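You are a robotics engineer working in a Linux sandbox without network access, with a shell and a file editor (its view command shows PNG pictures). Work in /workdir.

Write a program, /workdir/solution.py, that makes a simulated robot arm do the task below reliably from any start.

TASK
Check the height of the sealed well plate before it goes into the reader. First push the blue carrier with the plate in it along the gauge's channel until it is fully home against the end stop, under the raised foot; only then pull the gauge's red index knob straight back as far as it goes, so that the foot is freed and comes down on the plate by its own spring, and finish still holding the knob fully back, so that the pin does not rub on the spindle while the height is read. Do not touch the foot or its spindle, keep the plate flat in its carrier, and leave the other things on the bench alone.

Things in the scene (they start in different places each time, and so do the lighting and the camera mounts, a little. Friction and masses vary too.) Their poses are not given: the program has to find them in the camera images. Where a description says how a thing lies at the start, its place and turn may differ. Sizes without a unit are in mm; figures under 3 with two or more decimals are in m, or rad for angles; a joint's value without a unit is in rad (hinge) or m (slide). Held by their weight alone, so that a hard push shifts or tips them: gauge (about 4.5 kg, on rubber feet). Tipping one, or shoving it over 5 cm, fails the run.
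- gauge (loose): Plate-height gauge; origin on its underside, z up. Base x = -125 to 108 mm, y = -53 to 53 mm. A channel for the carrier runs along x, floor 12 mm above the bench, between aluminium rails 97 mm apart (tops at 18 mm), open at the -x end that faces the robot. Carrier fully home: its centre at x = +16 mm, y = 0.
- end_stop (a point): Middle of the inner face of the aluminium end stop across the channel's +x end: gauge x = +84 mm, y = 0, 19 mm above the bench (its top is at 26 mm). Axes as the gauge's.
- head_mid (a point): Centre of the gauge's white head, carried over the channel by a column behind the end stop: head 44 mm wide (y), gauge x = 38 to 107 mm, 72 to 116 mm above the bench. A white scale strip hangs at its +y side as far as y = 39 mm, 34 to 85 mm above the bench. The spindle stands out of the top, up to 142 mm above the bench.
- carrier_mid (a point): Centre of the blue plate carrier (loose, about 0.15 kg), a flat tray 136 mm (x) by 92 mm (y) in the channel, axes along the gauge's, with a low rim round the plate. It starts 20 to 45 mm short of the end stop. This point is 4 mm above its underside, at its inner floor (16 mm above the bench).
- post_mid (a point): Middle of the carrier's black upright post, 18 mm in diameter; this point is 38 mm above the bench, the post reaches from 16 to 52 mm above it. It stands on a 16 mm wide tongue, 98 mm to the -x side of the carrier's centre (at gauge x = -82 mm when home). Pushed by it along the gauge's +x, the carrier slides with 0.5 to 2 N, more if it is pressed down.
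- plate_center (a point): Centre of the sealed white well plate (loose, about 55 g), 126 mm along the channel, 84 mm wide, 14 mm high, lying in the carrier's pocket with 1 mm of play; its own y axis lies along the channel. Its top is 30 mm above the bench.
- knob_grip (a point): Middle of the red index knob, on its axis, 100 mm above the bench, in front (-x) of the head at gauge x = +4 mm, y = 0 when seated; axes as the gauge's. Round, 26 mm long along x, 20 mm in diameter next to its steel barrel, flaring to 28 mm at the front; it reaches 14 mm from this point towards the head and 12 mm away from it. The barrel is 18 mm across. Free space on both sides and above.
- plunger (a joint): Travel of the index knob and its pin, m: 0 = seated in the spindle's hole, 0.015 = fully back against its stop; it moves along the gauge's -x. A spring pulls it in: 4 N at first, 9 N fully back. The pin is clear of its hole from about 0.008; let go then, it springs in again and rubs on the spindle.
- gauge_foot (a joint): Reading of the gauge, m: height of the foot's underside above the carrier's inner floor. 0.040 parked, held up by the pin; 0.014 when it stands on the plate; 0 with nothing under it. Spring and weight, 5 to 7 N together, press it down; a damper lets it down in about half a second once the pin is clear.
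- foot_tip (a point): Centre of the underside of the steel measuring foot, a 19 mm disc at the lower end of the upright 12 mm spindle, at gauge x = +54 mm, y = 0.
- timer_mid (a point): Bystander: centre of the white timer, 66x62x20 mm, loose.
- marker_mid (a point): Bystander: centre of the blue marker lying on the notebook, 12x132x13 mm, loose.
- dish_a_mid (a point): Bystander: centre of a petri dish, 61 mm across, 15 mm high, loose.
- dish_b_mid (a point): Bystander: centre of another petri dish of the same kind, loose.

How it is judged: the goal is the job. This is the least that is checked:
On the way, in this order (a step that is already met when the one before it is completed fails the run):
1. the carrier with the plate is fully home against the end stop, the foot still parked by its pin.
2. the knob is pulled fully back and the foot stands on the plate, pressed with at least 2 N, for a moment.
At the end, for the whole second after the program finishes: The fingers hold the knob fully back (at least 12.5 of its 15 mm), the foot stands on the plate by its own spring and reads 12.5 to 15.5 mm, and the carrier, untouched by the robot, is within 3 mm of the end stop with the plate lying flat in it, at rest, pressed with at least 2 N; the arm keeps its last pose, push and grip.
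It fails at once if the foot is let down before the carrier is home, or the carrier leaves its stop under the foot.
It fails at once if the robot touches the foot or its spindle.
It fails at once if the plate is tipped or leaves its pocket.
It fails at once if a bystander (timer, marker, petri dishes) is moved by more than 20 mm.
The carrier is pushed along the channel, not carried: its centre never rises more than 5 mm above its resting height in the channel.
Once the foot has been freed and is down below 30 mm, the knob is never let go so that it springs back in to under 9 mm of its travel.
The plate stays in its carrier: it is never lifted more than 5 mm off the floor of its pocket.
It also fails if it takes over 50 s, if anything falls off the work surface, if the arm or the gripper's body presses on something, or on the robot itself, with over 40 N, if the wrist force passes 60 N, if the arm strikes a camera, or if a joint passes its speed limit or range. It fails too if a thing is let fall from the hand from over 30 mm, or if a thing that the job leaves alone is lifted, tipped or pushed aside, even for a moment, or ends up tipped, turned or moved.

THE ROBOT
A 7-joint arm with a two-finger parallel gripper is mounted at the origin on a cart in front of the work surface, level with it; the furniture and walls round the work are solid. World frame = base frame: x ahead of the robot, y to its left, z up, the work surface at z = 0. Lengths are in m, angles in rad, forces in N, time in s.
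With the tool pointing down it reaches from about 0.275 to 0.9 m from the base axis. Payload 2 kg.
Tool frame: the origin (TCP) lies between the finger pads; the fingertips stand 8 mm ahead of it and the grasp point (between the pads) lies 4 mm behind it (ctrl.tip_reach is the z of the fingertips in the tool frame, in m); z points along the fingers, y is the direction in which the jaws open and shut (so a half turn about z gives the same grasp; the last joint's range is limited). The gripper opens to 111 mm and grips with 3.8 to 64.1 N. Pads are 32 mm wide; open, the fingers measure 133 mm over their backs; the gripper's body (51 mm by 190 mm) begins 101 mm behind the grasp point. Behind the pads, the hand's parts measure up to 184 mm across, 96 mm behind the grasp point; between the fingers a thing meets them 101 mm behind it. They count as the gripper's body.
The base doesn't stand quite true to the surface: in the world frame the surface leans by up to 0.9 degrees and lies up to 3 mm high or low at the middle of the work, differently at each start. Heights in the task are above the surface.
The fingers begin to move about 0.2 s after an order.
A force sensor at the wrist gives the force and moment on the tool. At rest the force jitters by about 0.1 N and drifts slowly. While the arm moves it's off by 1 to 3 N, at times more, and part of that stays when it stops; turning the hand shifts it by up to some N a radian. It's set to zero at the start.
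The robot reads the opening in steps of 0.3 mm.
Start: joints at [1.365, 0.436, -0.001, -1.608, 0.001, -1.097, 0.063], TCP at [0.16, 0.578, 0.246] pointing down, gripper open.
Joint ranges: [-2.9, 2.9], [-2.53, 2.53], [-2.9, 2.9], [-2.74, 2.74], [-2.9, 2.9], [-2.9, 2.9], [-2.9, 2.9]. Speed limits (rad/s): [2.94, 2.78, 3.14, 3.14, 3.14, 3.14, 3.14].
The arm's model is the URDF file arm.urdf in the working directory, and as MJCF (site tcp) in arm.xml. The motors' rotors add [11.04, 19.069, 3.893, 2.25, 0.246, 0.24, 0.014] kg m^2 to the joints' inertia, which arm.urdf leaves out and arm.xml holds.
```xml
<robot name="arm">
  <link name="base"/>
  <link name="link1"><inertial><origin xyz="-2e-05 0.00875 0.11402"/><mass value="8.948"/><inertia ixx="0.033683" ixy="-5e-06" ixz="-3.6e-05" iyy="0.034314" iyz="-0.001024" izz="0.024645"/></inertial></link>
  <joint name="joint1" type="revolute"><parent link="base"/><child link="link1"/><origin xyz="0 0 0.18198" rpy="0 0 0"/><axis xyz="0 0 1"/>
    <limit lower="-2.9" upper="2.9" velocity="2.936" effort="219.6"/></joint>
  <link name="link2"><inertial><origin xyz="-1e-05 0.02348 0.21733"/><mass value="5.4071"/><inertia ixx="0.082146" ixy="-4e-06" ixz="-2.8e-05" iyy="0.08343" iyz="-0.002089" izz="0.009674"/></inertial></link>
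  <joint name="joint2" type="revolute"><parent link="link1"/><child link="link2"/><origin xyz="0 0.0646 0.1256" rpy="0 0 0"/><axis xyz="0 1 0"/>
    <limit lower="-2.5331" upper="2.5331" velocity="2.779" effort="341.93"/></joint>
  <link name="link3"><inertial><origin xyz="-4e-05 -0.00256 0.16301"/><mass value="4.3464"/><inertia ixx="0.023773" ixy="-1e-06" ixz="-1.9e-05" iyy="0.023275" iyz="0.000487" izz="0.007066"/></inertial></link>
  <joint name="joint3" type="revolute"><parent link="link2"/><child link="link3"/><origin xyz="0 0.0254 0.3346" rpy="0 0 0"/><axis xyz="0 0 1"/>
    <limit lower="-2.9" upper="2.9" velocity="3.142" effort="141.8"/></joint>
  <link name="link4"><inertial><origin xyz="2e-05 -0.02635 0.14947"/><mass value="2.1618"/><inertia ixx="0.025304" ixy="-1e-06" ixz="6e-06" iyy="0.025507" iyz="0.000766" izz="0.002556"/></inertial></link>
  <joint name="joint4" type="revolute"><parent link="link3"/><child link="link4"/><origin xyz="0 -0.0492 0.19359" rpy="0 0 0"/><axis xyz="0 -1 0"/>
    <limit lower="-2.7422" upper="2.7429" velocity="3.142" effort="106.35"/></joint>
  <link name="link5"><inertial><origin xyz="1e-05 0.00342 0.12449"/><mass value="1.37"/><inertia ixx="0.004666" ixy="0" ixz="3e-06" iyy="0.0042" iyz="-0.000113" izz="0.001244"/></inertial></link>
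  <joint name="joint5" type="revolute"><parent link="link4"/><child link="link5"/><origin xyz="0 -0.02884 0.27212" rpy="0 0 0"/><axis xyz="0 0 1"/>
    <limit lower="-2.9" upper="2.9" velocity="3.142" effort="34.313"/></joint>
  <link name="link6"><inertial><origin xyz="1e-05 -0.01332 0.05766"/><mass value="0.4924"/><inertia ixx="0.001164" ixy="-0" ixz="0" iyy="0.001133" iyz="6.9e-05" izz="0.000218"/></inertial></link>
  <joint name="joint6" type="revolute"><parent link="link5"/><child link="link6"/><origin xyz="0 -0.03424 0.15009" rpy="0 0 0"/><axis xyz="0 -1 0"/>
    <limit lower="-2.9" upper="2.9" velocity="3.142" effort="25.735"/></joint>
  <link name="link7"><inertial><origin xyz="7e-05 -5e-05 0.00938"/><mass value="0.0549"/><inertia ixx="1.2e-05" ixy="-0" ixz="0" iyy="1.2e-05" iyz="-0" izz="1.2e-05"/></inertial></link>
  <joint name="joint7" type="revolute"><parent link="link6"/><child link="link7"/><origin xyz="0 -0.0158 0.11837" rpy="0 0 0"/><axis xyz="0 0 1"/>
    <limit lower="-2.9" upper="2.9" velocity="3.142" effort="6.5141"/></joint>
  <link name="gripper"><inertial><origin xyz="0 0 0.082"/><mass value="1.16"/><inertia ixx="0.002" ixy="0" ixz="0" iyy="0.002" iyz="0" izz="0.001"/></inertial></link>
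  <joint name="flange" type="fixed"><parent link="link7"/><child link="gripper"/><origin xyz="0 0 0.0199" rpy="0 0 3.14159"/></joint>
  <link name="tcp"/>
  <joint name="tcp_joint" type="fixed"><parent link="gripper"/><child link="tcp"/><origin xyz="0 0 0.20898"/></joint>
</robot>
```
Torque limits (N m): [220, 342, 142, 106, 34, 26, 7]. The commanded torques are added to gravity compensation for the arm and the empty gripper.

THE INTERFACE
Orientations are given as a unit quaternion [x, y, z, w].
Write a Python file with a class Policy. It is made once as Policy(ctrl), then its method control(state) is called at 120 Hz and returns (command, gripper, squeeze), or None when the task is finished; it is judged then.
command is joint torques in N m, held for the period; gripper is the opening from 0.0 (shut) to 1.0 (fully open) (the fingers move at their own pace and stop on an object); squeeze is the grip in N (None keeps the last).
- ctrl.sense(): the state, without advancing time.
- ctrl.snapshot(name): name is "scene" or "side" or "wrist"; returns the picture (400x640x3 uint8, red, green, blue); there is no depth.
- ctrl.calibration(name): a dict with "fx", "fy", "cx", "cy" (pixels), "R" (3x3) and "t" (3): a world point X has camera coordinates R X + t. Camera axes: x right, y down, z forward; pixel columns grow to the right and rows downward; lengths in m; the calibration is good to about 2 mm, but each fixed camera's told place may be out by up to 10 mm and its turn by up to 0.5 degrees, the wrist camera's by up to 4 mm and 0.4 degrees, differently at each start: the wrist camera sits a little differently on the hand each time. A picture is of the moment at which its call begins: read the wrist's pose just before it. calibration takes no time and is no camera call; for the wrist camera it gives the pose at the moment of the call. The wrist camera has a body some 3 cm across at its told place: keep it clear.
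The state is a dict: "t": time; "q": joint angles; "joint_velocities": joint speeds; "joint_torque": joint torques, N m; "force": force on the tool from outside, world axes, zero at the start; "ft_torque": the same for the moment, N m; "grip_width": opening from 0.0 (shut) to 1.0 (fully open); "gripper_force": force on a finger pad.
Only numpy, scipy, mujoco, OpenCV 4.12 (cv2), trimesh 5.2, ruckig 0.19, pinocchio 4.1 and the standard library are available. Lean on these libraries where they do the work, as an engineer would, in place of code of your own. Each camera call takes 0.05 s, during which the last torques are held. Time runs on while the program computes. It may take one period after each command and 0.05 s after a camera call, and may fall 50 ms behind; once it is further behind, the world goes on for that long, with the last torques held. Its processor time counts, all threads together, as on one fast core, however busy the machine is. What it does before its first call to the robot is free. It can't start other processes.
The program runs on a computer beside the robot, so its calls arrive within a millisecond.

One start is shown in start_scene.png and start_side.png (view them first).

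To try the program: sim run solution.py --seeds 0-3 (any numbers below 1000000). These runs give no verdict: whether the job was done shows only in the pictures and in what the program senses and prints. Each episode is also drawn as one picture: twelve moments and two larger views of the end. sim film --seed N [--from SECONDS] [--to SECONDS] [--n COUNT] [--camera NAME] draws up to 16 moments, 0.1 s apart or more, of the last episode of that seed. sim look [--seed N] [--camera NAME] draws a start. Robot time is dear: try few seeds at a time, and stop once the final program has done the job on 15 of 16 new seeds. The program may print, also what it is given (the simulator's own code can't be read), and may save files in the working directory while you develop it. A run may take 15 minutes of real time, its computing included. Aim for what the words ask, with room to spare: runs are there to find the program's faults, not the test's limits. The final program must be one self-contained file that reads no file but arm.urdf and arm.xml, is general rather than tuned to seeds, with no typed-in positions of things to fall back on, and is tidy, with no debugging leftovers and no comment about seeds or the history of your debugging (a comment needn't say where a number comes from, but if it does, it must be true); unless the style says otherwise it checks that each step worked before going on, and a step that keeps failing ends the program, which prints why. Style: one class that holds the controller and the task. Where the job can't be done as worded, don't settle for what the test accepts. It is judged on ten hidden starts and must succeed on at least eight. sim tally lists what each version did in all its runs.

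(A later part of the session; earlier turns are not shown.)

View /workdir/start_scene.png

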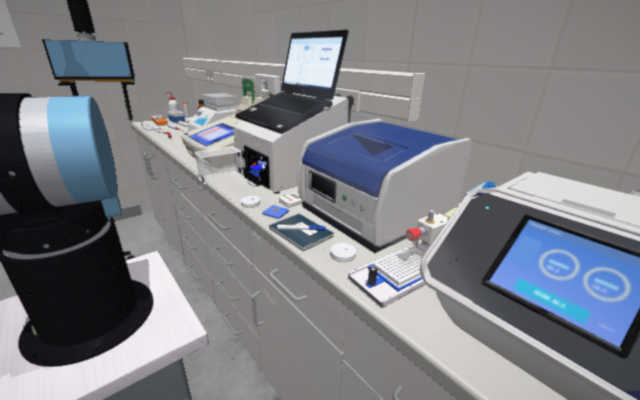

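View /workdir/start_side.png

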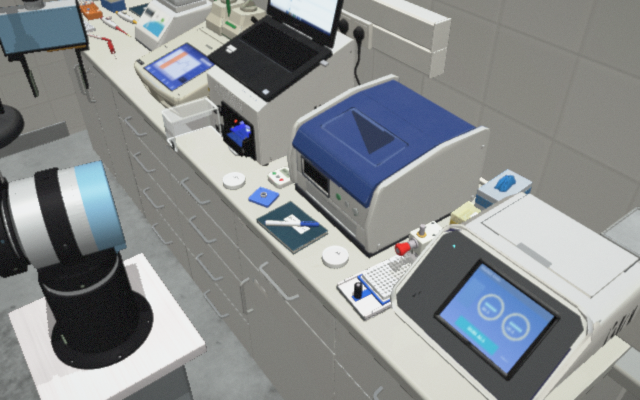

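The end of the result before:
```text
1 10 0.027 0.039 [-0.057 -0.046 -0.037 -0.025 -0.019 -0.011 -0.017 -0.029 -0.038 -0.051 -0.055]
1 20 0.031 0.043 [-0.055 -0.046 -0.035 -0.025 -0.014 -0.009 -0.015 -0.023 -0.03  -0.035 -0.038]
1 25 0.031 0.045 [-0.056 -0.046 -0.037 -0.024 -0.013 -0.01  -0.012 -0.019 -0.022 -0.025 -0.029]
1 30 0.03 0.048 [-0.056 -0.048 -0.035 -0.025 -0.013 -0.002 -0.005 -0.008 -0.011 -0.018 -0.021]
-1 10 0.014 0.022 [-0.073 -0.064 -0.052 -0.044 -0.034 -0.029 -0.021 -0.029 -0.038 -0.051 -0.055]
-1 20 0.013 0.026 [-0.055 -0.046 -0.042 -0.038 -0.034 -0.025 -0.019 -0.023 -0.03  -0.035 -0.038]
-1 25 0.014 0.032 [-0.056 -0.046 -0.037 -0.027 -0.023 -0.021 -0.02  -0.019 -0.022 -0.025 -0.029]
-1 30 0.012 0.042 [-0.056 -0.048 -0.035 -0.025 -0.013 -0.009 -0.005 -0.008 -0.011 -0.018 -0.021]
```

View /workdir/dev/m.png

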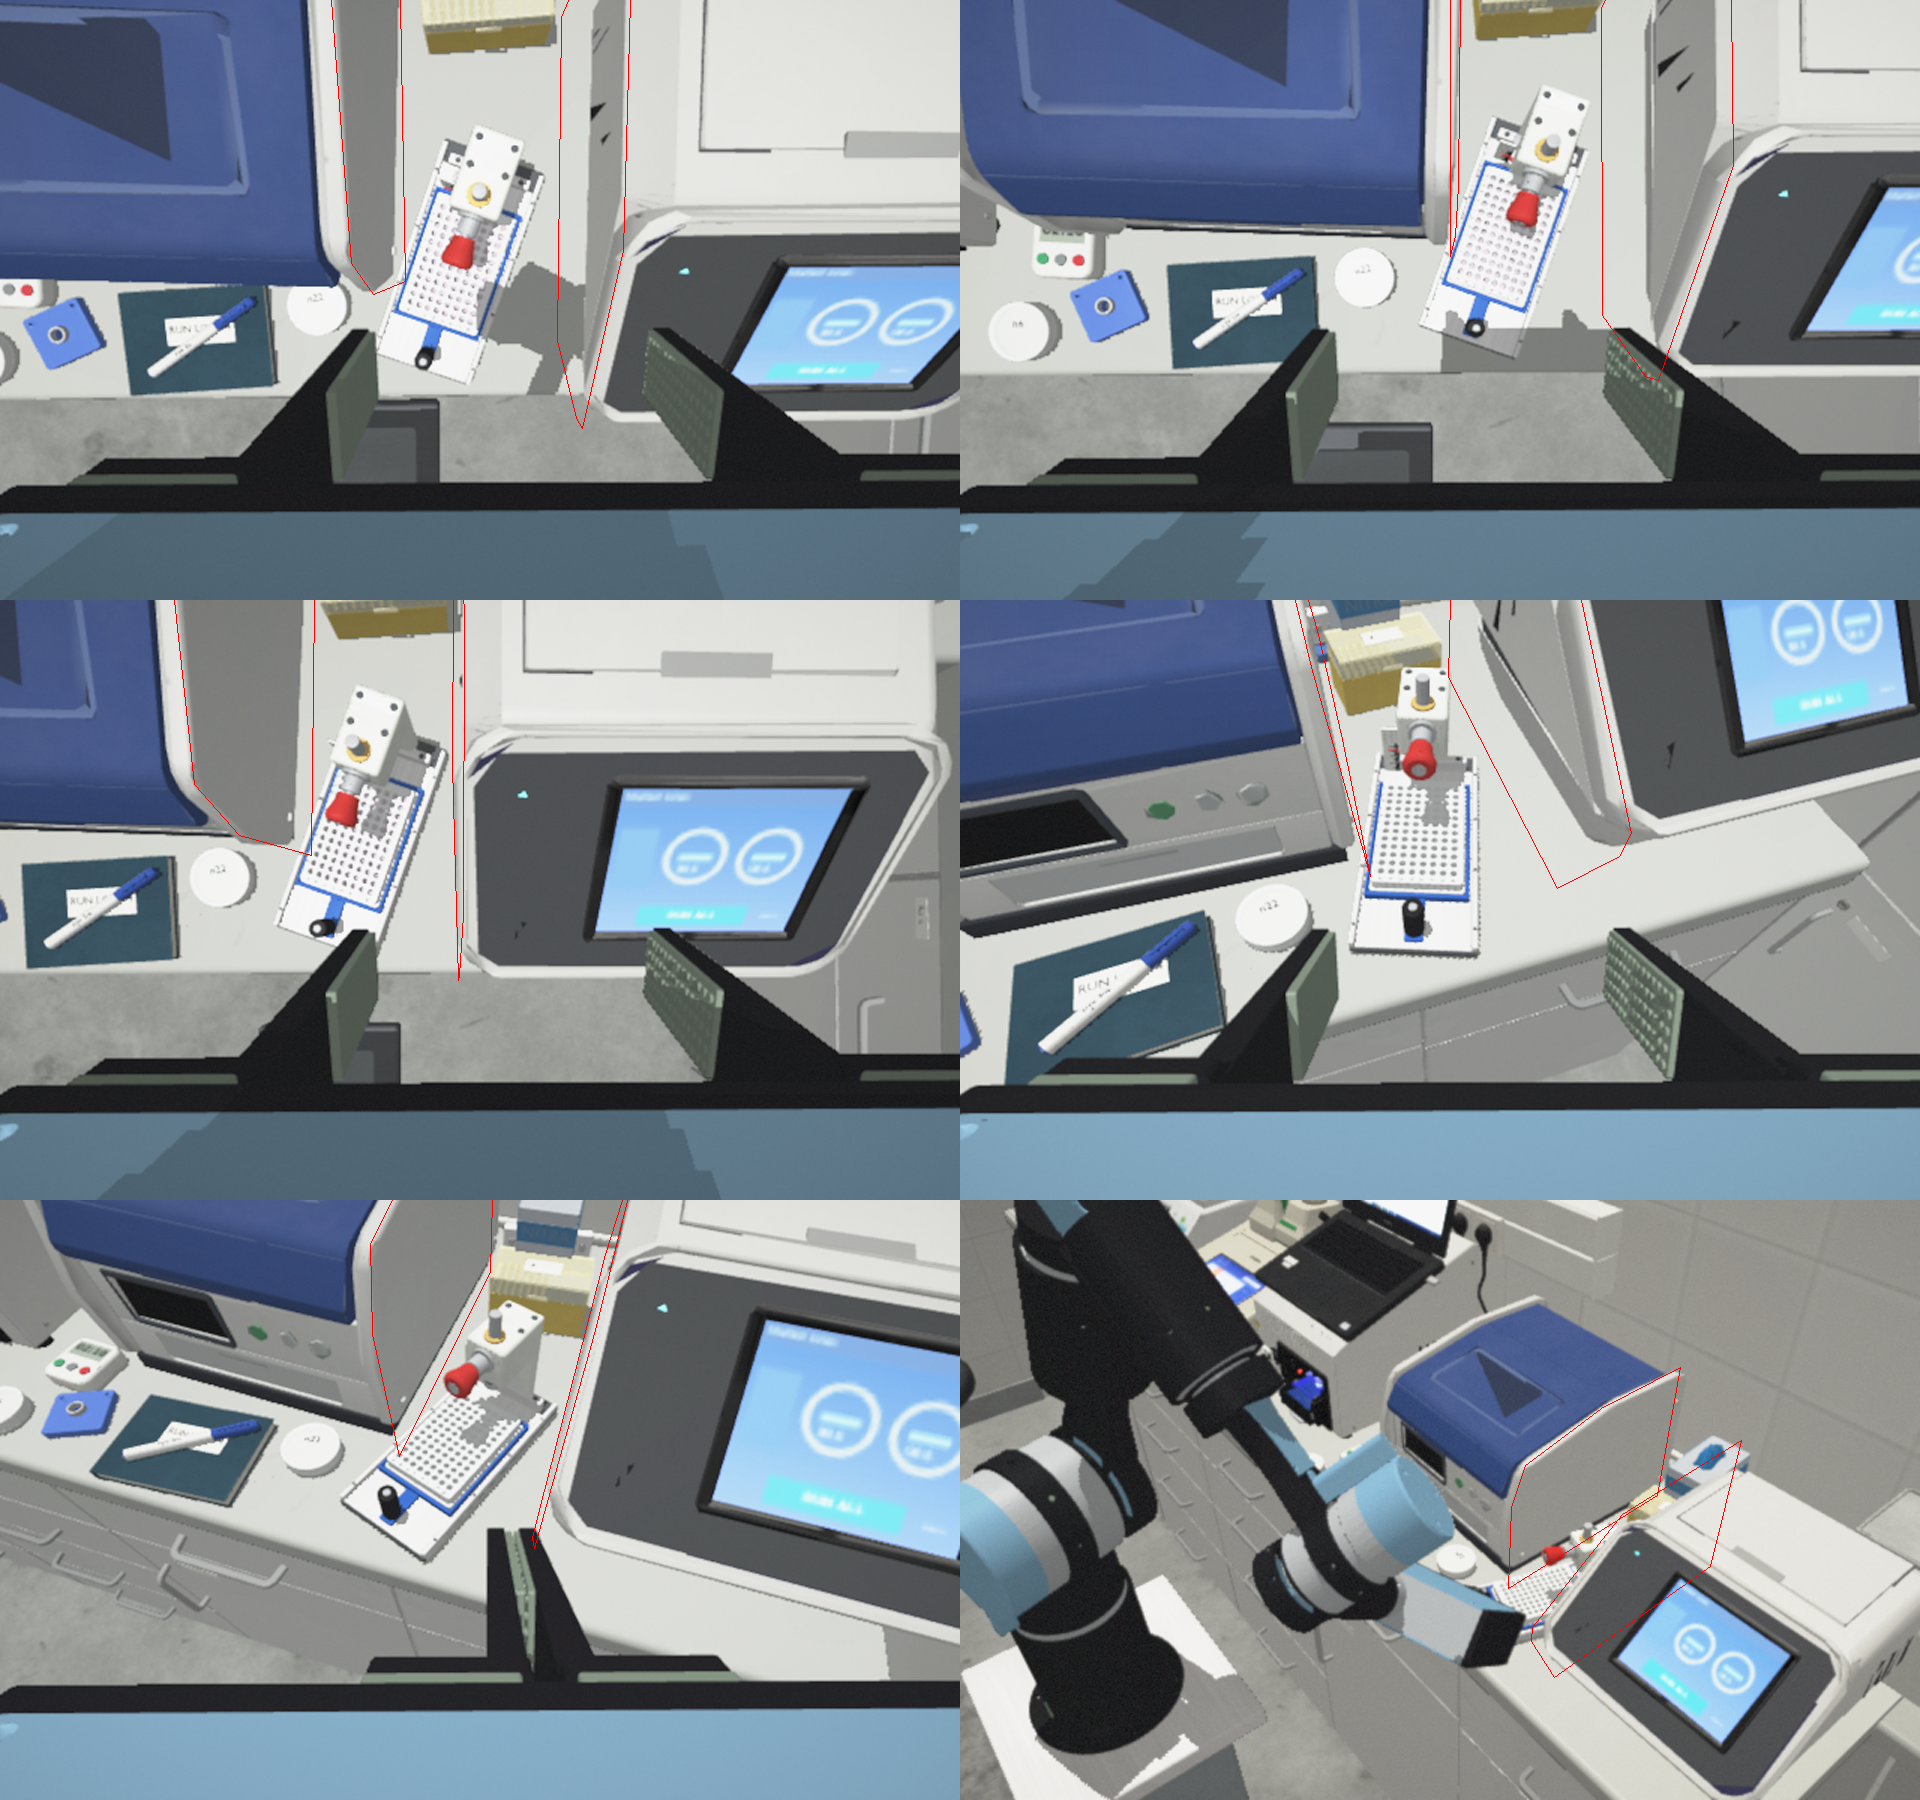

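```bash
cd /workdir; cat > solution.py <<'E'
"""Plate-height check: push the carrier home, then pull the index knob back and hold it.

The gauge is found with the wrist camera by its red knob and its carrier's black post. It stands
between two instruments that are closer together than the hand is wide, so for each contact the
hand is leant whichever way leaves it most room. Lengths are in m, angles in rad, forces in N.
"""
import itertools

import cv2
import mujoco
import numpy as np
import ruckig
from scipy.optimize import least_squares
from scipy.spatial.transform import Rotation

PERIOD = 1 / 120
UP = np.array([0.0, 0.0, 1.0])

# Gauge. The two marks are the middles of the knob's and the post's outlines.
KNOB_HEIGHT, POST_HEIGHT, RIM_HEIGHT = 0.100, 0.034, 0.019
KNOB_AREA, POST_AREA = (3e-4, 9e-4), (1.2e-4, 9e-4)  # outline seen from any side, m^2
HOME_SPAN = 0.086  # post to knob along the channel, carrier home
POST_RADIUS = 0.009
POST_TO_CARRIER = 0.098
RIM_HALF = (0.066, 0.044)
FLARE_OFFSET = 0.008  # knob's middle to its widest ring
KNOB_WIDTH = (0.019, 0.031)
KNOB_TRAVEL = (0.0135, 0.021)  # hand travel that counts as a full stroke

# Hand, in the tool frame: boxes round its body, finger slides, camera and flange.
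HAND_BOXES = (((-0.026, -0.095, -0.185), (0.026, 0.095, -0.104)),
              ((-0.016, -0.070, -0.104), (0.016, 0.070, -0.099)),
              ((0.055, -0.030, -0.208), (0.091, 0.006, -0.171)),
              ((-0.040, -0.040, -0.300), (0.040, 0.040, -0.185)))
FULL_OPENING, KNOB_OPENING, FINGER_THICKNESS = 0.111, 0.056, 0.010

# Keep-out boxes for the hand's body, in the world: the two fixed instruments, and the bench
# with the low things on it. They only choose the hand's lean and never supply a target.
KEEP_OUT = np.array([((0.533, -0.200, 0.0), (0.90, 0.120, 0.250)),
                     ((0.422, -0.700, 0.0), (0.90, -0.362, 0.237)),
                     ((0.400, -1.000, -0.1), (0.90, 1.000, 0.030))])
TRAVEL_HEIGHT = 0.31
AMPLE_ROOM, LEAST_ROOM = 0.025, 0.002

SEARCH_RADIUS, SEARCH_HEIGHT = 0.45, 0.35
SEARCH_BEARINGS = np.radians([30, 0, -30, -50])

PUSH_FORCE, PULL_FORCE, BUMP_FORCE = 6.0, 14.0, 10.0
LIGHT_GRIP, FIRM_GRIP = 6.0, 40.0
HOME_TOLERANCE = 0.002
ATTEMPTS = 3


class Policy:
    """The task is a generator that updates the joint set point and yields once per period."""

    def __init__(self, ctrl):
        self.ctrl = ctrl
        self.model = mujoco.MjModel.from_xml_path("arm.xml")
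        self.model.opt.gravity[:] = 0  # the robot compensates gravity itself
        self.data = mujoco.MjData(self.model)
        self.hand_points = np.vstack([self.box_points(*box) for box in HAND_BOXES])

        self.state = ctrl.sense()
        self.q_set = np.array(self.state["q"])
        self.v_set, self.a_set, self.integral = np.zeros((3, 7))
        self.opening, self.squeeze = FULL_OPENING, LIGHT_GRIP
        self.force, self.force_zero = np.zeros((2, 3))

        self.sightings = []  # (calibration, mark name, pixel)
        self.marks = {}  # mark name -> world point
        self.camera_shift, self.camera_turn = np.zeros((2, 3))
        self.axes = np.eye(3)  # the gauge's axes, as columns
        self.steps = self.task()

    def control(self, state):
        self.state = state
        self.force += 0.4 * (state["force"] - self.force_zero - self.force)
        try:
            next(self.steps)
        except StopIteration:
            return None
        except RuntimeError as reason:
            print(f"Stopped at {state['t']:.1f} s: {reason}")
            return None
        return self.torque(), self.opening / FULL_OPENING, self.squeeze

    # ------------------------------------------------------------------ task

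    def task(self):
        yield from self.find_gauge()
        yield from self.measure_gauge()
        yield from self.retry("pushing the carrier home", self.push_carrier)
        hand = yield from self.face_knob()
        yield from self.retry("gripping the knob", lambda: self.grip_knob(hand))
        yield from self.pull_knob()

    @staticmethod
    def retry(name, step):
        """Run a step, which returns None or what went wrong, until it works."""
        for _ in range(ATTEMPTS):
            fault = yield from step()
            if fault is None:
                return
            print(f"{name}: {fault}")
        raise RuntimeError(f"{name} failed {ATTEMPTS} times")

    def find_gauge(self):
        """Sweep the wrist camera along the bench until the gauge is recognised."""
        start = self.tcp()
        for i, bearing in enumerate([np.arctan2(start[1], start[0]), *SEARCH_BEARINGS]):
            turn = Rotation.from_euler("z", bearing).as_matrix()
            yield from self.move_joints(turn @ [SEARCH_RADIUS, 0, SEARCH_HEIGHT],
                                        self.hand_pose(turn, pitch=0.25))
            if i > 0:
                seen = self.recognise(*(yield from self.look()))
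                if seen:
                    self.set_marks(seen["knob"][1], seen["post"][1])
                    return
        raise RuntimeError("the gauge was not found")

    def measure_gauge(self):
        """Triangulate the knob and the post from three views with the hand turned differently."""
        for along, across, spin in ((-0.12, -0.04, 0), (0.01, -0.04, 0.6), (-0.07, 0.03, np.pi / 2)):
            calibration, seen = yield from self.look_down(along, across, spin)
            if seen:
                self.sightings += [(calibration, name, seen[name][0]) for name in seen]
        if len(self.sightings) < 4:
            raise RuntimeError("the gauge was recognised in fewer than two close views")
        self.adjust()

    def push_carrier(self):
        """Push the post with the tip of the shut fingers until the end stop is felt; then look."""
        forward = self.axes[:, 0]
        gap = self.carrier_gap(self.marks["post"])
        touch = self.marks["post"] + 0.006 * UP - POST_RADIUS * forward
        lead, overrun = 0.015, 0.008
        edge = np.array([0, FINGER_THICKNESS, self.ctrl.tip_reach])
        hand = self.roomiest_hand(
            np.radians([25]), np.radians(np.arange(-25, 26, 2.5)), np.pi / 2,
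            lambda R: [touch - R @ edge + d * forward for d in (-lead, gap + overrun)])
        start = touch - hand @ edge - lead * forward
        above = np.append(start[:2], TRAVEL_HEIGHT)

        self.opening = 0.0
        yield from self.move_joints(above, hand)
        yield from self.move_line(start, hand, 0.20)
        yield from self.zero_force()
        stalled, travel = yield from self.press(forward, PUSH_FORCE, lead + gap + overrun, 300)
        yield from self.move_line(self.tcp() - lead * forward, hand, 0.05, guarded=False)
        yield from self.move_line(above, hand, 0.25)

        _, seen = yield from self.look_down(-0.07, 0.0, np.pi / 2)
        if not seen:
            return "the carrier could not be seen afterwards"
        self.marks["post"] = seen["post"][1]
        left = self.carrier_gap(seen["post"][1], seen["knob"][1])
        print(f"Carrier: {gap * 1e3:.1f} mm from the stop, pushed {(travel - lead) * 1e3:.1f} mm, "
              f"{left * 1e3:.1f} mm left.")
        if not stalled:
            return "the end stop was not felt"
        if left > HOME_TOLERANCE:
            return "the carrier stopped short"
        return None

    def face_knob(self):
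        """Bring the open fingers down in front of the knob; return the hand's orientation."""
        hand = self.roomiest_hand(
            np.radians([50, 55, 60, 65, 70, 75]), np.radians(np.arange(-45, 61, 2.5)), 0,
            lambda R: [self.knob_grasp(R, back) for back in (0, 0.04)])
        ready = self.knob_grasp(hand, 0.04)
        self.opening = KNOB_OPENING
        yield from self.move_joints(np.append(ready[:2], TRAVEL_HEIGHT), hand)
        yield from self.move_line(ready, hand, 0.20)
        return hand

    def grip_knob(self, hand):
        """Aim with one more look, close lightly while the hand centres itself, then squeeze."""
        calibration, picture = yield from self.look()
        near = [pixel for pixel, point in self.knob_blobs(calibration, picture)
                if np.linalg.norm(point - self.marks["knob"]) < 0.02]
        if not near:
            return "the knob is not in front of the fingers"
        self.sightings.append((calibration, "knob", near[0]))
        self.adjust()
        yield from self.move_line(self.knob_grasp(hand, 0.04), hand, 0.05)
        yield from self.move_line(self.knob_grasp(hand, 0), hand, 0.06)
        yield from self.zero_force()

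        jaw = hand[:, 1]
        target = self.fk(self.q_set)[0]
        for t in self.seconds(2.0):
            self.opening = max(0.0, KNOB_OPENING - 0.04 * t)
            self.squeeze = np.interp(t, (1.3, 1.7), (LIGHT_GRIP, FIRM_GRIP))
            target += PERIOD * self.give_way(jaw * (self.force @ jaw))
            self.follow(target, hand)
            yield
        self.stop()
        if self.holds_knob():
            return None
        width = self.state["grip_width"] * FULL_OPENING
        self.opening, self.squeeze = KNOB_OPENING, LIGHT_GRIP
        yield from self.wait(0.6)
        yield from self.move_line(self.knob_grasp(hand, 0.04), hand, 0.06)
        return f"the fingers closed to {width * 1e3:.1f} mm"

    def pull_knob(self):
        """Pull to the knob's stop and keep pulling. The knob is never let go from here on."""
        before = yield from self.look()
        stalled, travel = yield from self.press(-self.axes[:, 0], PULL_FORCE, KNOB_TRAVEL[1], 600)
        if not (stalled and self.holds_knob()):
            raise RuntimeError("the knob slipped in the fingers")
        if travel < KNOB_TRAVEL[0]:
            raise RuntimeError(f"the knob stuck after {travel * 1e3:.1f} mm")
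        yield from self.wait(0.8)
        after = yield from self.look()
        print(f"Knob: pulled {travel * 1e3:.1f} mm, held with {self.force @ self.axes[:, 0]:.1f} N.")

    def holds_knob(self):
        return (KNOB_WIDTH[0] < self.state["grip_width"] * FULL_OPENING < KNOB_WIDTH[1]
                and self.state["gripper_force"] > FIRM_GRIP / 2)

    # -------------------------------------------------------------- geometry

    def set_marks(self, knob, post):
        self.marks = {"knob": knob, "post": post}
        self.axes = self.channel_axes(knob, post)

    @staticmethod
    def channel_axes(knob, post):
        return Rotation.from_euler("z", np.arctan2(knob[1] - post[1], knob[0] - post[0])).as_matrix()

    def carrier_gap(self, post, knob=None):
        knob = self.marks["knob"] if knob is None else knob
        return (knob - post) @ self.axes[:, 0] - HOME_SPAN

    def knob_grasp(self, hand, back):
        """TCP that puts the pads on the knob's widest ring, or stands `back` short of that."""
        return self.marks["knob"] - FLARE_OFFSET * self.axes[:, 0] + (0.002 - back) * hand[:, 2]

    @staticmethod
    def hand_pose(axes, pitch=0.0, lean=0.0, spin=0.0):
        """Hand pointing down, spun about itself, pitched to point along +x, then leant to +y."""
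        turn = Rotation.from_euler("zyx", [spin, -pitch, -lean]).as_matrix()
        return axes @ turn @ np.diag([1.0, -1.0, -1.0])

    @staticmethod
    def box_points(low, high):
        """Points along a box's edges."""
        ticks = [np.linspace(a, b, int((b - a) / 0.01) + 2) for a, b in zip(low, high)]
        grid = np.array(list(itertools.product(*ticks)))
        return grid[((grid == low) | (grid == high)).sum(axis=1) >= 2]

    def room(self, tcp, hand):
        """Least gap between the hand's body and the keep-out boxes."""
        points = (tcp + self.hand_points @ hand.T).T
        low, high = KEEP_OUT[:, 0, :, None], KEEP_OUT[:, 1, :, None]
        return np.maximum(low - points, points - high).max(axis=1).min()

    def roomiest_hand(self, pitches, leans, spin, stations):
        """Best lean, at the first pitch that leaves ample room at every TCP in stations(hand)."""
        best_room, best = -np.inf, None
        for pitch in pitches:
            for lean in leans:
                hand = self.hand_pose(self.axes, pitch, lean, spin)
                room = min(self.room(tcp, hand) for tcp in stations(hand))
                if room > best_room:
                    best_room, best = room, hand
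            if best_room >= AMPLE_ROOM:
                break
        if best_room < LEAST_ROOM:
            raise RuntimeError("the hand does not fit between the instruments")
        return best

    # ---------------------------------------------------------------- vision

    def look(self):
        """Come to rest and return the wrist camera's calibration and picture."""
        yield from self.wait(0.15)
        calibration = self.ctrl.calibration("wrist")
        picture = self.ctrl.snapshot("wrist")
        self.state = self.ctrl.sense()
        return calibration, picture

    def look_down(self, along, across, spin):
        """Recognise the gauge with the camera above a place given relative to the knob."""
        hand = self.hand_pose(self.axes, spin=spin)
        camera = np.mean(HAND_BOXES[2], axis=0)
        tcp = self.marks["knob"] + self.axes @ [along, across, 0] - hand @ camera
        yield from self.move_joints(np.append(tcp[:2], TRAVEL_HEIGHT), hand)
        calibration, picture = yield from self.look()
        return calibration, self.recognise(calibration, picture)

    def camera(self, calibration):
        """Intrinsic matrix and pose (K, R, t), with the estimated mounting error taken out."""
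        K = np.array([[calibration["fx"], 0, calibration["cx"]],
                      [0, calibration["fy"], calibration["cy"]], [0, 0, 1]])
        turn = cv2.Rodrigues(self.camera_turn)[0]
        return K, turn @ calibration["R"], turn @ calibration["t"] + self.camera_shift

    def project(self, calibration, points):
        K, R, t = self.camera(calibration)
        image = (points @ R.T + t) @ K.T
        return image[..., :2] / image[..., 2:]

    def blobs(self, calibration, mask, height, areas):
        """(pixel, world point) of the mask's patches that have the right size at this height."""
        K, R, t = self.camera(calibration)
        eye, to_ray = -R.T @ t, R.T @ np.linalg.inv(K)
        mask = cv2.morphologyEx(mask.astype(np.uint8), cv2.MORPH_CLOSE, np.ones((3, 3), np.uint8))
        found = []
        for contour in cv2.findContours(mask, cv2.RETR_EXTERNAL, cv2.CHAIN_APPROX_SIMPLE)[0]:
            moments = cv2.moments(cv2.convexHull(contour))
            if moments["m00"] < 20:
                continue
            pixel = np.array([moments["m10"], moments["m01"]]) / moments["m00"]
            ray = to_ray @ np.append(pixel, 1)
            depth = (height - eye[2]) / ray[2]
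            if depth > 0 and areas[0] < moments["m00"] * (depth / K[0, 0]) ** 2 < areas[1]:
                found.append((pixel, eye + depth * ray))
        return found

    def mark_height(self, name, nominal):
        return self.marks[name][2] if name in self.marks else nominal

    def knob_blobs(self, calibration, picture):
        red, green, blue = cv2.split(picture.astype(np.float32))
        mask = (red > 1.6 * np.maximum(green, blue)) & (red > 60)
        return self.blobs(calibration, mask, self.mark_height("knob", KNOB_HEIGHT), KNOB_AREA)

    def recognise(self, calibration, picture):
        """The knob and post that have the carrier's blue rim between them, or None."""
        red, green, blue = cv2.split(picture.astype(np.float32))
        is_blue = (blue > 1.5 * red) & (blue > 1.2 * green) & (blue > 60)
        is_black = (cv2.max(cv2.max(red, green), blue) < 75) & ~is_blue
        near_blue = cv2.dilate(is_blue.astype(np.uint8), np.ones((7, 7), np.uint8))
        posts = self.blobs(calibration, is_black, self.mark_height("post", POST_HEIGHT), POST_AREA)
        ticks = np.linspace(-1, 1, 15)
        rim = np.array([(x, y) for s in ticks for x, y in ((s, 1), (s, -1), (-1, s))]) * RIM_HALF

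        best_share, best = 0.5, None
        for knob, post in itertools.product(self.knob_blobs(calibration, picture), posts):
            if not -0.01 < np.linalg.norm((knob[1] - post[1])[:2]) - HOME_SPAN < 0.06:
                continue
            outline = np.column_stack([rim + (POST_TO_CARRIER, 0),
                                       np.full(len(rim), RIM_HEIGHT - POST_HEIGHT)])
            outline = post[1] + outline @ self.channel_axes(knob[1], post[1]).T
            share = self.sample(near_blue, self.project(calibration, outline)).mean()
            if share > best_share:
                best_share, best = share, {"knob": knob, "post": post}
        return best

    @staticmethod
    def sample(image, pixels):
        return cv2.remap(image, pixels[None].astype(np.float32), None, cv2.INTER_NEAREST)[0]

    def adjust(self):
        """Fit the two marks and the camera's mounting error to all sightings."""
        def residuals(x):
            knob, post, self.camera_shift, self.camera_turn = x.reshape(4, 3).copy()
            marks = {"knob": knob, "post": post}
            pixels = [(self.project(calibration, marks[name]) - pixel) / 0.5
                      for calibration, name, pixel in self.sightings]
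            heights = [(knob[2] - KNOB_HEIGHT) / 0.003,
                       (knob[2] - post[2] - (KNOB_HEIGHT - POST_HEIGHT)) / 0.0015]
            return np.concatenate([*pixels, heights, self.camera_shift / 0.0025,
                                   self.camera_turn / 0.004])

        guess = np.concatenate([self.marks["knob"], self.marks["post"], np.zeros(6)])
        fit = least_squares(residuals, guess, method="lm", xtol=1e-6)
        if np.abs(residuals(fit.x)).max() > 6:
            raise RuntimeError("the views of the gauge do not agree")
        self.set_marks(fit.x[:3], fit.x[3:6])

    # ---------------------------------------------------------------- motion

    def seconds(self, duration):
        """Elapsed times, one per period, ending on `duration`."""
        start, elapsed = self.state["t"], 0.0
        while elapsed < duration:
            elapsed = min(duration, self.state["t"] - start + PERIOD)
            yield elapsed

    def wait(self, duration):
        for _ in self.seconds(duration):
            yield

    def zero_force(self):
        yield from self.wait(0.15)
        readings = []
        for _ in self.seconds(0.15):
            readings.append(self.state["force"])
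            yield
        self.force_zero, self.force = np.mean(readings, axis=0), np.zeros(3)

    def profile(self, start, goal, speed, acceleration):
        """Jerk-limited straight move: (position, velocity, acceleration), one per period."""
        count = len(start)
        request, trajectory = ruckig.InputParameter(count), ruckig.Trajectory(count)
        request.current_position, request.target_position = list(start), list(goal)
        request.max_velocity = [speed] * count
        request.max_acceleration = [acceleration] * count
        request.max_jerk = [8 * acceleration] * count
        request.synchronization = ruckig.Synchronization.Phase
        ruckig.Ruckig(count).calculate(request, trajectory)
        return (np.array(trajectory.at_time(t)) for t in self.seconds(trajectory.duration))

    def move_joints(self, tcp, hand):
        """Free move above the instruments."""
        goal = self.ik(tcp, hand)
        yield from self.wait(3 * PERIOD)  # catch up with the time spent planning
        for self.q_set, self.v_set, self.a_set in self.profile(self.q_set, goal, 1.5, 4.0):
            yield
        self.stop()

    def move_line(self, tcp, hand, speed, guarded=True):
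        """Straight move; when guarded, an unexpected contact ends the program."""
        yield from self.wait(3 * PERIOD)
        start, rest_force = self.fk(self.q_set)[0], self.force.copy()
        for position, _, _ in self.profile(start, tcp, speed, 0.6):
            self.follow(position, hand)
            yield
            if guarded and np.linalg.norm(self.force - rest_force) > BUMP_FORCE:
                raise RuntimeError("the hand bumped into something")
        self.stop()

    def press(self, direction, force, reach, damping):
        """Advance until `force` stalls the hand, giving way sideways. Returns (stalled, travel)."""
        origin, hand, _ = self.fk(self.q_set)
        start, advance, aside = self.tcp(), 0.0, np.zeros(3)
        stalled_for = 0.0
        for t in self.seconds(10.0):
            resistance = -self.force @ direction
            limit = min(0.015, 0.1 * t)
            advance += PERIOD * np.clip((force - resistance) / damping, -limit, limit)
            aside += PERIOD * self.give_way(self.force + resistance * direction)
            aside = np.clip(aside, -0.003, 0.003)
            self.follow(origin + advance * direction + aside, hand)
            yield
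            travel = (self.tcp() - start) @ direction
            stalled_for = stalled_for + PERIOD if resistance > force - 1 else 0.0
            if stalled_for > 0.4 or travel > reach:
                break
        self.stop()
        return stalled_for > 0.4, travel

    @staticmethod
    def give_way(force):
        """Velocity with which the hand yields to a side force beyond the sensor's error."""
        size = np.linalg.norm(force)
        return force * (1 - 1 / size) / 600 if size > 1 else np.zeros(3)

    def follow(self, tcp, hand):
        error, jacobian = self.pose_error(self.q_set, tcp, hand)
        step = self.inverse(jacobian) @ error
        self.q_set, self.v_set = self.q_set + step, step / PERIOD

    def stop(self):
        self.v_set, self.a_set = np.zeros((2, 7))

    # ------------------------------------------------- kinematics and torque

    def fk(self, q):
        """TCP position, orientation and Jacobian."""
        self.data.qpos[:] = q
        mujoco.mj_kinematics(self.model, self.data)
        mujoco.mj_comPos(self.model, self.data)
        jacobian = np.zeros((6, 7))
        site = self.data.site("tcp")
        mujoco.mj_jacSite(self.model, self.data, jacobian[:3], jacobian[3:], site.id)
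        return site.xpos.copy(), site.xmat.reshape(3, 3).copy(), jacobian

    def tcp(self):
        return self.fk(self.state["q"])[0]

    def pose_error(self, q, tcp, hand):
        position, orientation, jacobian = self.fk(q)
        turn = Rotation.from_matrix(hand @ orientation.T).as_rotvec()
        return np.concatenate([tcp - position, turn]), jacobian

    @staticmethod
    def inverse(jacobian):
        return jacobian.T @ np.linalg.inv(jacobian @ jacobian.T + 1e-6 * np.eye(6))

    def ik(self, tcp, hand):
        """Joints for a pose; the spare freedom keeps the upper arm and forearm little twisted."""
        q, twist = self.q_set.copy(), np.array([0, 0, 0.3, 0, 0.3, 0, 0])
        for i in range(60):
            error, jacobian = self.pose_error(q, tcp, hand)
            untwist = -twist * q * (i < 50)
            step = untwist + self.inverse(jacobian) @ (error - jacobian @ untwist)
            q += step / max(1.0, np.abs(step).max() / 0.2)
        low, high = self.model.jnt_range.T
        if np.linalg.norm(error) > 1e-4 or (q < low + 0.05).any() or (q > high - 0.05).any():
            raise RuntimeError("a pose is out of the arm's reach")
        return q

    def torque(self):
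        """Computed-torque PID round the joint set point."""
        q, v = self.state["q"], self.state["joint_velocities"]
        bandwidth = 30.0
        error = self.q_set - q
        self.integral = np.clip(self.integral + 5 * bandwidth ** 2 * error * PERIOD, -15, 15)
        self.data.qpos[:], self.data.qvel[:] = q, v
        self.data.qacc[:] = (self.a_set + bandwidth ** 2 * error
                             + 1.7 * bandwidth * (self.v_set - v) + self.integral)
        mujoco.mj_inverse(self.model, self.data)
        return self.data.qfrc_inverse.copy()
E
cat > dev/offline.py <<'E'
import sys,pickle,glob,time,numpy as np
sys.path.insert(0,'.');import solution as S
np.set_printoptions(precision=3,suppress=True,linewidth=190)
q0=np.array([1.365,0.436,-0.001,-1.608,0.001,-1.097,0.063])
class C:
    tip_reach=.008
    def sense(s): return dict(t=0,q=q0,force=np.zeros(3),joint_velocities=np.zeros(7))
V,L=pickle.load(open(sorted(glob.glob('dev/ex_*'))[0],'rb'))
p=S.Policy(C())
for v in V[2:10]:
    t=time.time();r=p.recognise(v[1],v[2]);print(r and (r['knob'][1],r['post'][1]),round(time.time()-t,4))
    if r: p.set_marks(r['knob'][1],r['post'][1]);p.sightings+=[(v[1],n,r[n][0]) for n in r]
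t=time.time();p.adjust();print(p.marks,p.camera_shift,p.camera_turn,time.time()-t,[(p.project(c,p.marks[n])-x).round(1) for c,n,x in p.sightings])
P=np.load('dev/poses.npy');P=P[~np.isnan(P[:,5])][:,[1,2,5]]
P=np.vstack([P[::3],[[.585,-.305,5],[.57,-.31,12],[.575,-.295,-8],[.6,-.24,-15],[.6,-.27,-18],[.6,-.28,0],[.6,-.24,0],[.54,-.24,-15],[.54,-.3,10],[.54,-.28,-20],[.54,-.24,10]]])
class K(S.Policy):
    def look(s): yield; return None,None
    def recognise(s,*a): return dict(knob=(0,s.kn),post=(0,s.po)) if s.tcp()[1]<-.1 else None
    def adjust(s): pass
    def knob_blobs(s,*a): return [(0,s.kn)]
    def holds_knob(s): return True
    def press(s,d,f,reach,b):
        yield from s.move_line(s.tcp()+d*(reach-.006),s.fk(s.q_set)[1],.012); s.po=s.kn-s.axes@[.086,0,.066]; return True,reach-.006
    def foot_is_down(s,*a): return True
    def roomiest_hand(s,*a):
        t=time.time();h=super().roomiest_hand(*a);z=s.axes.T@h[:,2];s.info+=[np.degrees(np.arcsin(z[0])),np.degrees(np.arctan2(-z[1],-z[2])),(time.time()-t)*1e3];return h
import io,contextlib
for x,y,a in P:
    k=K(C());k.info=[];k.kn=np.array([x,y,.1]);a=np.radians(a);k.po=k.kn-[.125*np.cos(a),.125*np.sin(a),.066]
    t=0;Q=[];rooms=[];tips=[];wr=[];sv=[]
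    with contextlib.redirect_stdout(io.StringIO()) as o:
      while k.control(dict(t=t,q=k.q_set,joint_velocities=k.v_set,force=np.zeros(3),grip_width=.25)) is not None:
        t+=1/120;Q.append(np.r_[k.q_set,k.v_set]);pp,R,J=k.fk(k.q_set);wr.append(np.linalg.norm(k.data.xpos[6][:2]));rooms.append(k.room(pp,R));sv.append(np.linalg.svd(J)[1][-1])
        tips.append(np.maximum(S.KEEP_OUT[:2,0]-pp,pp-S.KEEP_OUT[:2,1]).max(1).min())
    Q=np.array(Q);print(np.array([x,y,np.degrees(a)]),'T%.1f room %.3f tip %.3f wr %.2f sv %.2f'%(t,min(rooms),min(tips),min(wr),min(sv)),np.round(k.info),np.abs(Q[:,:7]).max(0).round(2),np.abs(Q[:,7:]).max().round(2),[l for l in o.getvalue().split('\n') if 'Stop' in l])
E
python dev/offline.py
```

```text
(array([ 0.564, -0.261,  0.1  ]), array([ 0.459, -0.223,  0.034])) 0.0154
(array([ 0.563, -0.261,  0.1  ]), array([ 0.457, -0.224,  0.034])) 0.0042
(array([ 0.564, -0.262,  0.1  ]), array([ 0.458, -0.224,  0.034])) 0.004
(array([ 0.563, -0.261,  0.1  ]), array([ 0.458, -0.223,  0.034])) 0.0039
(array([ 0.563, -0.261,  0.1  ]), array([ 0.459, -0.224,  0.034])) 0.0038
(array([ 0.562, -0.26 ,  0.1  ]), array([ 0.46 , -0.223,  0.034])) 0.0037
(array([ 0.563, -0.262,  0.1  ]), array([ 0.459, -0.225,  0.034])) 0.0035
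(array([ 0.563, -0.262,  0.1  ]), array([ 0.459, -0.225,  0.034])) 0.0036
{'knob': array([ 0.567, -0.261,  0.1  ]), 'post': array([ 0.462, -0.224,  0.036])} [ 0.     0.002 -0.002] [-0.003 -0.    -0.003] 0.016599416732788086 [array([-0. ,  0.4]), array([0.2, 0.1]), array([-0.2, -0.2]), array([ 0.1, -0.3]), array([-0.2,  0.4]), array([-0. , -0.1]), array([ 0.1, -0.1]), array([ 0.1, -0.1]), array([-0. , -0.2]), array([-0.2,  0. ]), array([-0. , -0.5]), array([0.1, 0.3]), array([0.1, 0.1]), array([-0., -0.]), array([0.2, 0.1]), array([-0., -0.])]
[  0.559  -0.262 -17.508] T26.1 room 0.027 tip 0.033 wr 0.29 sv 0.06 [ 25. -15.   4.  60.  -5.  29.] [1.4  0.78 0.21 2.47 2.58 1.23 3.46] 1.5 []
[ 0.561 -0.257 -3.946] T26.1 room 0.033 tip 0.046 wr 0.32 sv 0.04 [25. -8.  5. 50. 18.  9.] [1.4  0.67 0.28 2.41 2.61 1.25 3.36] 1.83 []
[  0.58   -0.255 -13.889] T26.4 room 0.026 tip 0.017 wr 0.30 sv 0.07 [ 25. -15.   4.  70. -15.  42.] [1.4  0.95 0.25 2.46 2.47 1.47 3.32] 1.5 []
[  0.56   -0.265 -17.722] T26.0 room 0.025 tip 0.033 wr 0.30 sv 0.06 [ 25. -15.   4.  60.  -5.  22.] [1.4  0.78 0.22 2.47 2.58 1.23 3.45] 1.5 []
[  0.575  -0.26  -16.207] T26.3 room 0.027 tip 0.018 wr 0.29 sv 0.06 [ 25. -15.   4.  70. -12.  38.] [1.4  0.96 0.24 2.48 2.55 1.52 3.38] 1.5 []
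[  0.565  -0.259 -16.168] T26.2 room 0.029 tip 0.024 wr 0.29 sv 0.06 [ 25. -15.   4.  65.  -8.  28.] [1.4  0.87 0.22 2.48 2.56 1.35 3.42] 1.5 []
[ 0.558 -0.261 -8.86 ] T25.8 room 0.027 tip 0.046 wr 0.33 sv 0.05 [ 25. -10.   4.  50.   7.   7.] [1.4  0.64 0.26 2.38 2.5  1.24 3.38] 2.03 []
[  0.557  -0.281 -18.426] T17.3 room 0.052 tip 0.073 wr 0.34 sv 0.03 [ 25. -10.   3.  65.   8.  30.] [1.4  0.51 0.32 2.37 1.61 1.24 3.59] 1.92 ["Stopped at 17.3 s: a pose is out of the arm's reach"]
[ 0.547 -0.291  5.21 ] T18.2 room 0.053 tip 0.057 wr 0.31 sv 0.04 [25. 20.  4. 50. 47.  8.] [1.4  0.51 0.44 2.54 0.54 1.28 2.86] 1.63 ["Stopped at 18.2 s: a pose is out of the arm's reach"]
[ 0.569 -0.27  -1.101] T17.7 room 0.045 tip 0.070 wr 0.36 sv 0.07 [25. -2.  4. 50. 30.  7.] [1.4  0.52 0.35 2.3  1.06 1.27 3.35] 1.5 ["Stopped at 17.7 s: a pose is out of the arm's reach"]
[  0.552  -0.28  -16.253] T17.4 room 0.051 tip 0.073 wr 0.34 sv 0.02 [25. -8.  3. 60. 15. 21.] [1.4  0.5  0.39 2.38 1.65 1.24 3.68] 2.17 ["Stopped at 17.4 s: a pose is out of the arm's reach"]
[  0.599  -0.252 -12.813] T26.5 room 0.019 tip 0.012 wr 0.32 sv 0.09 [ 25. -18.   4.  75. -33.  41.] [1.4  1.04 0.25 2.42 2.39 1.58 3.21] 1.5 []
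[ 0.551 -0.252 -4.074] T26.3 room 0.043 tip 0.041 wr 0.30 sv 0.04 [ 25. -10.   3.  50.  20.   7.] [1.4  0.67 0.27 2.46 2.69 1.24 3.37] 1.72 []
[  0.565  -0.252 -13.724] T26.2 room 0.029 tip 0.031 wr 0.31 sv 0.09 [ 25. -18.   5.  60.  -7.  22.] [1.4  0.77 0.2  2.44 2.47 1.24 3.35] 1.5 []
[ 0.585 -0.305  5.   ] T18.1 room 0.035 tip 0.044 wr 0.36 sv 0.08 [25. 15.  4. 50. 52. 46.] [1.4  0.54 0.5  2.4  0.63 1.32 2.95] 1.5 ["Stopped at 18.1 s: a pose is out of the arm's reach"]
[ 0.57 -0.31 12.  ] T18.3 room 0.027 tip 0.020 wr 0.34 sv 0.03 [25. 25.  5. 50. 58. 51.] [1.4  0.57 0.84 2.51 0.98 1.32 3.52] 3.73 ["Stopped at 18.3 s: a pose is out of the arm's reach"]
[ 0.575 -0.295 -8.   ] T17.7 room 0.047 tip 0.073 wr 0.36 sv 0.07 [25.  2.  4. 60. 42. 44.] [1.4  0.5  0.54 2.4  0.78 1.28 2.84] 1.5 ["Stopped at 17.7 s: a pose is out of the arm's reach"]
[  0.6   -0.24 -15.  ] T26.6 room 0.017 tip 0.014 wr 0.30 sv 0.10 [ 25. -22.   3.  75. -35.  42.] [1.4  1.06 0.21 2.45 2.46 1.65 3.24] 1.5 []
[  0.6   -0.27 -18.  ] T26.2 room 0.014 tip 0.010 wr 0.34 sv 0.05 [ 25. -15.   3.  70. -42.  42.] [1.4  0.99 0.33 2.37 2.35 1.47 3.26] 1.5 []
[ 0.6  -0.28  0.  ] T17.9 room 0.045 tip 0.073 wr 0.36 sv 0.08 [25.  2.  4. 65. 40. 46.] [1.4  0.53 0.45 2.3  0.83 1.31 3.07] 1.5 ["Stopped at 17.9 s: a pose is out of the arm's reach"]
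[ 0.6  -0.24  0.  ] T26.6 room 0.027 tip 0.012 wr 0.34 sv 0.11 [ 25. -10.   4.  70.  -0.  35.] [1.4  0.9  0.25 2.36 2.29 1.31 3.18] 1.5 []
[  0.54  -0.24 -15.  ] T25.7 room 0.038 tip 0.033 wr 0.32 sv 0.08 [ 25. -18.   4.  50.  -7.   7.] [1.4  0.62 0.16 2.41 2.37 1.21 3.5 ] 1.63 []
[ 0.54 -0.3  10.  ] T17.2 room 0.045 tip 0.035 wr 0.29 sv 0.00 [25. 25.  3.] [3.27 0.61 3.07 2.64 5.62 1.28 7.65] 140.72 ["Stopped at 17.2 s: a pose is out of the arm's reach"]
[  0.54  -0.28 -20.  ] T26.0 room 0.029 tip 0.043 wr 0.29 sv 0.04 [ 25. -10.   5.  55.   8.  17.] [1.4  0.73 0.35 2.48 2.76 1.22 3.7 ] 2.27 []
[ 0.54 -0.24 10.  ] T18.2 room 0.061 tip 0.073 wr 0.26 sv 0.01 [25. 25.  5. 50. 35.  9.] [2.87 0.7  3.13 2.82 0.55 1.25 2.6 ] 9.19 ["Stopped at 18.2 s: a pose is out of the arm's reach"]
```

```bash
cd /workdir; python - <<'E'
s=open('solution.py').read()
a=s.index('    def ik(self');b=s.index('    def torque(self')
s=s[:a]+'''    def ik(self, tcp, hand, rise):
        """Joints `rise` above a working pose, from which a straight descent ends little twisted."""
        q = np.array([np.arctan2(tcp[1], tcp[0]), 0.4, 0, -2.0, 0, 0, 0])
        for weight in np.geomspace(1.0, 1e-6, 40):
            error, jacobian = self.pose_error(q, tcp, hand)
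            twist = weight * np.diag([0, 0, 1, 0, 1, 0, 0.1])
            step = np.linalg.solve(jacobian.T @ jacobian + twist + 1e-6 * np.eye(7),
                                   jacobian.T @ error - twist @ q)
            q += step / max(1.0, np.abs(step).max() / 0.3)
        low, high = self.model.jnt_range.T
        for height in np.append(np.linspace(0, rise, 30), [rise, rise]):
            error, jacobian = self.pose_error(q, tcp + height * UP, hand)
            q += self.inverse(jacobian) @ error
            if np.linalg.norm(error) > 0.02 or (q < low + 0.1).any() or (q > high - 0.1).any():
                raise RuntimeError("a pose is out of the arm's reach")
        return q

'''+s[b:]
s=s.replace('''    def move_joints(self, tcp, hand):
        """Free move above the instruments."""
        goal = self.ik(tcp, hand)
''','''    def move_joints(self, tcp, hand, rise=0.0):
        """Free move to `rise` above a pose."""
        goal = self.ik(tcp, hand, rise)
        if min(self.room(*self.fk(q)[:2]) for q in np.linspace(self.q_set, goal, 20)) < LEAST_ROOM:
            raise RuntimeError("the way is blocked by an instrument")
''')
s=s.replace('''        yield from self.move_joints(above, hand)
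''','''        yield from self.move_joints(start, hand, TRAVEL_HEIGHT - start[2])
''')
s=s.replace('''        yield from self.move_joints(np.append(ready[:2], TRAVEL_HEIGHT), hand)
        yield from self.move_line(ready, hand, 0.20)
''','''        yield from self.move_joints(ready, hand, 0.10)
        yield from self.move_line(ready, hand, 0.15)
''')
s=s.replace("self.look_down(-0.07, 0.0, np.pi / 2)","self.look_down(-0.06, 0.0, 0)")
open('solution.py','w').write(s)
E
python dev/offline.py | tail -25
```

```text
[  0.559  -0.262 -17.508] T6.6 room 0.159 tip 0.073 wr 0.36 sv 0.22 [ 25. -15.   5.] [1.4  0.44 0.05 2.   0.03 1.23 1.71] 1.5 ["Stopped at 6.6 s: a pose is out of the arm's reach"]
[ 0.561 -0.257 -3.946] T6.8 room 0.159 tip 0.073 wr 0.36 sv 0.22 [25. -8.  5.] [1.4  0.44 0.06 2.   0.03 1.25 1.95] 1.5 ["Stopped at 6.8 s: a pose is out of the arm's reach"]
[  0.58   -0.255 -13.889] T20.2 room 0.041 tip 0.027 wr 0.36 sv 0.06 [ 25. -15.   5.  70. -15.  35.] [2.64 0.53 2.64 2.59 0.43 1.25 1.75] 2.45 ['Stopped at 20.2 s: the way is blocked by an instrument']
[  0.56   -0.265 -17.722] T6.6 room 0.159 tip 0.073 wr 0.36 sv 0.22 [ 25. -15.   4.] [1.4  0.44 0.05 2.   0.03 1.23 1.71] 1.5 ["Stopped at 6.6 s: a pose is out of the arm's reach"]
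[  0.575  -0.26  -16.207] T20.1 room 0.044 tip 0.024 wr 0.35 sv 0.05 [ 25. -15.   4.  70. -12.  37.] [2.61 0.52 2.65 2.63 0.53 1.24 1.72] 2.84 ['Stopped at 20.1 s: the way is blocked by an instrument']
[  0.565  -0.259 -16.168] T6.6 room 0.159 tip 0.073 wr 0.36 sv 0.22 [ 25. -15.   4.] [1.4  0.44 0.05 2.   0.03 1.23 1.72] 1.5 ["Stopped at 6.6 s: a pose is out of the arm's reach"]
[ 0.558 -0.261 -8.86 ] T28.5 room 0.027 tip 0.050 wr 0.31 sv 0.05 [ 25. -10.   4.  50.   7.   8.] [2.79 0.59 2.72 2.6  0.38 1.24 1.87] 3.03 []
[  0.557  -0.281 -18.426] T6.6 room 0.159 tip 0.073 wr 0.36 sv 0.22 [ 25. -10.   4.] [1.4  0.44 0.05 2.   0.03 1.24 1.72] 1.5 ["Stopped at 6.6 s: a pose is out of the arm's reach"]
[ 0.547 -0.291  5.21 ] T6.9 room 0.159 tip 0.073 wr 0.36 sv 0.22 [25. 20.  4.] [1.4  0.46 0.07 2.   0.03 1.28 2.18] 1.5 ["Stopped at 6.9 s: a pose is out of the arm's reach"]
[ 0.569 -0.27  -1.101] T6.8 room 0.159 tip 0.073 wr 0.36 sv 0.22 [25. -2.  4.] [1.4  0.45 0.06 2.   0.03 1.27 2.02] 1.5 ["Stopped at 6.8 s: a pose is out of the arm's reach"]
[  0.552  -0.28  -16.253] T6.7 room 0.159 tip 0.073 wr 0.36 sv 0.22 [25. -8.  4.] [1.4  0.44 0.05 2.   0.03 1.24 1.77] 1.5 ["Stopped at 6.7 s: a pose is out of the arm's reach"]
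[  0.599  -0.252 -12.813] T20.1 room 0.038 tip 0.017 wr 0.36 sv 0.06 [ 25. -18.   4.  75. -33.  44.] [2.66 0.58 2.56 2.52 0.27 1.26 1.75] 2.23 ['Stopped at 20.1 s: the way is blocked by an instrument']
[ 0.551 -0.252 -4.074] T6.8 room 0.159 tip 0.073 wr 0.36 sv 0.22 [ 25. -10.   4.] [1.4  0.44 0.06 2.   0.03 1.24 1.95] 1.5 ["Stopped at 6.8 s: a pose is out of the arm's reach"]
[  0.565  -0.252 -13.724] T28.5 room 0.010 tip 0.027 wr 0.29 sv 0.07 [ 25. -18.   5.  60.  -7.  21.] [2.65 0.73 2.62 2.61 0.46 1.23 1.76] 2.22 []
[ 0.585 -0.305  5.   ] T27.6 room 0.008 tip 0.028 wr 0.30 sv 0.02 [25. 15.  4. 50. 52. 43.] [1.69 0.9  1.22 2.51 0.56 1.38 2.7 ] 4.52 []
[ 0.57 -0.31 12.  ] T7.0 room 0.159 tip 0.073 wr 0.36 sv 0.21 [25. 25.  4.] [1.4  0.53 0.07 2.   0.03 1.32 2.3 ] 1.5 ["Stopped at 7.0 s: a pose is out of the arm's reach"]
[ 0.575 -0.295 -8.   ] T19.1 room 0.047 tip 0.073 wr 0.35 sv 0.02 [25.  2.  4. 60. 42. 44.] [1.89 0.52 1.52 2.54 0.63 1.28 2.51] 5.05 ['Stopped at 19.1 s: the way is blocked by an instrument']
[  0.6   -0.24 -15.  ] T19.9 room 0.036 tip 0.014 wr 0.36 sv 0.09 [ 25. -22.   4.  75. -35.  42.] [2.55 0.62 2.49 2.55 0.31 1.25 1.69] 1.7 ['Stopped at 19.9 s: the way is blocked by an instrument']
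[  0.6   -0.27 -18.  ] T20.0 room 0.041 tip 0.021 wr 0.36 sv 0.06 [ 25. -15.   4.  70. -42.  42.] [2.63 0.54 2.63 2.56 0.44 1.27 1.68] 2.73 ['Stopped at 20.0 s: the way is blocked by an instrument']
[ 0.6  -0.28  0.  ] T19.3 room 0.045 tip 0.073 wr 0.36 sv 0.04 [25.  2.  3. 65. 40. 44.] [1.94 0.52 1.52 2.46 0.64 1.31 2.63] 2.42 ['Stopped at 19.3 s: the way is blocked by an instrument']
[ 0.6  -0.24  0.  ] T19.5 room 0.035 tip 0.041 wr 0.36 sv 0.05 [ 25. -10.   4.  70.  -0.  36.] [2.06 0.56 1.57 2.42 0.75 1.28 2.64] 1.5 ['Stopped at 19.5 s: the way is blocked by an instrument']
[  0.54  -0.24 -15.  ] T6.6 room 0.159 tip 0.067 wr 0.36 sv 0.22 [ 25. -18.   4.] [1.4  0.44 0.05 2.   0.03 1.21 1.74] 1.5 ["Stopped at 6.6 s: a pose is out of the arm's reach"]
[ 0.54 -0.3  10.  ] T7.0 room 0.159 tip 0.073 wr 0.36 sv 0.22 [25. 25.  4.] [1.4  0.47 0.07 2.   0.03 1.28 2.28] 1.5 ["Stopped at 7.0 s: a pose is out of the arm's reach"]
[  0.54  -0.28 -20.  ] T6.6 room 0.159 tip 0.073 wr 0.36 sv 0.22 [ 25. -10.   4.] [1.4  0.44 0.05 2.   0.03 1.22 1.71] 1.5 ["Stopped at 6.6 s: a pose is out of the arm's reach"]
[ 0.54 -0.24 10.  ] T18.4 room 0.061 tip 0.073 wr 0.26 sv 0.03 [25. 25.  4. 50. 35.  7.] [1.4  0.61 0.89 2.61 0.52 1.25 2.33] 1.99 ["Stopped at 18.4 s: a pose is out of the arm's reach"]
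```

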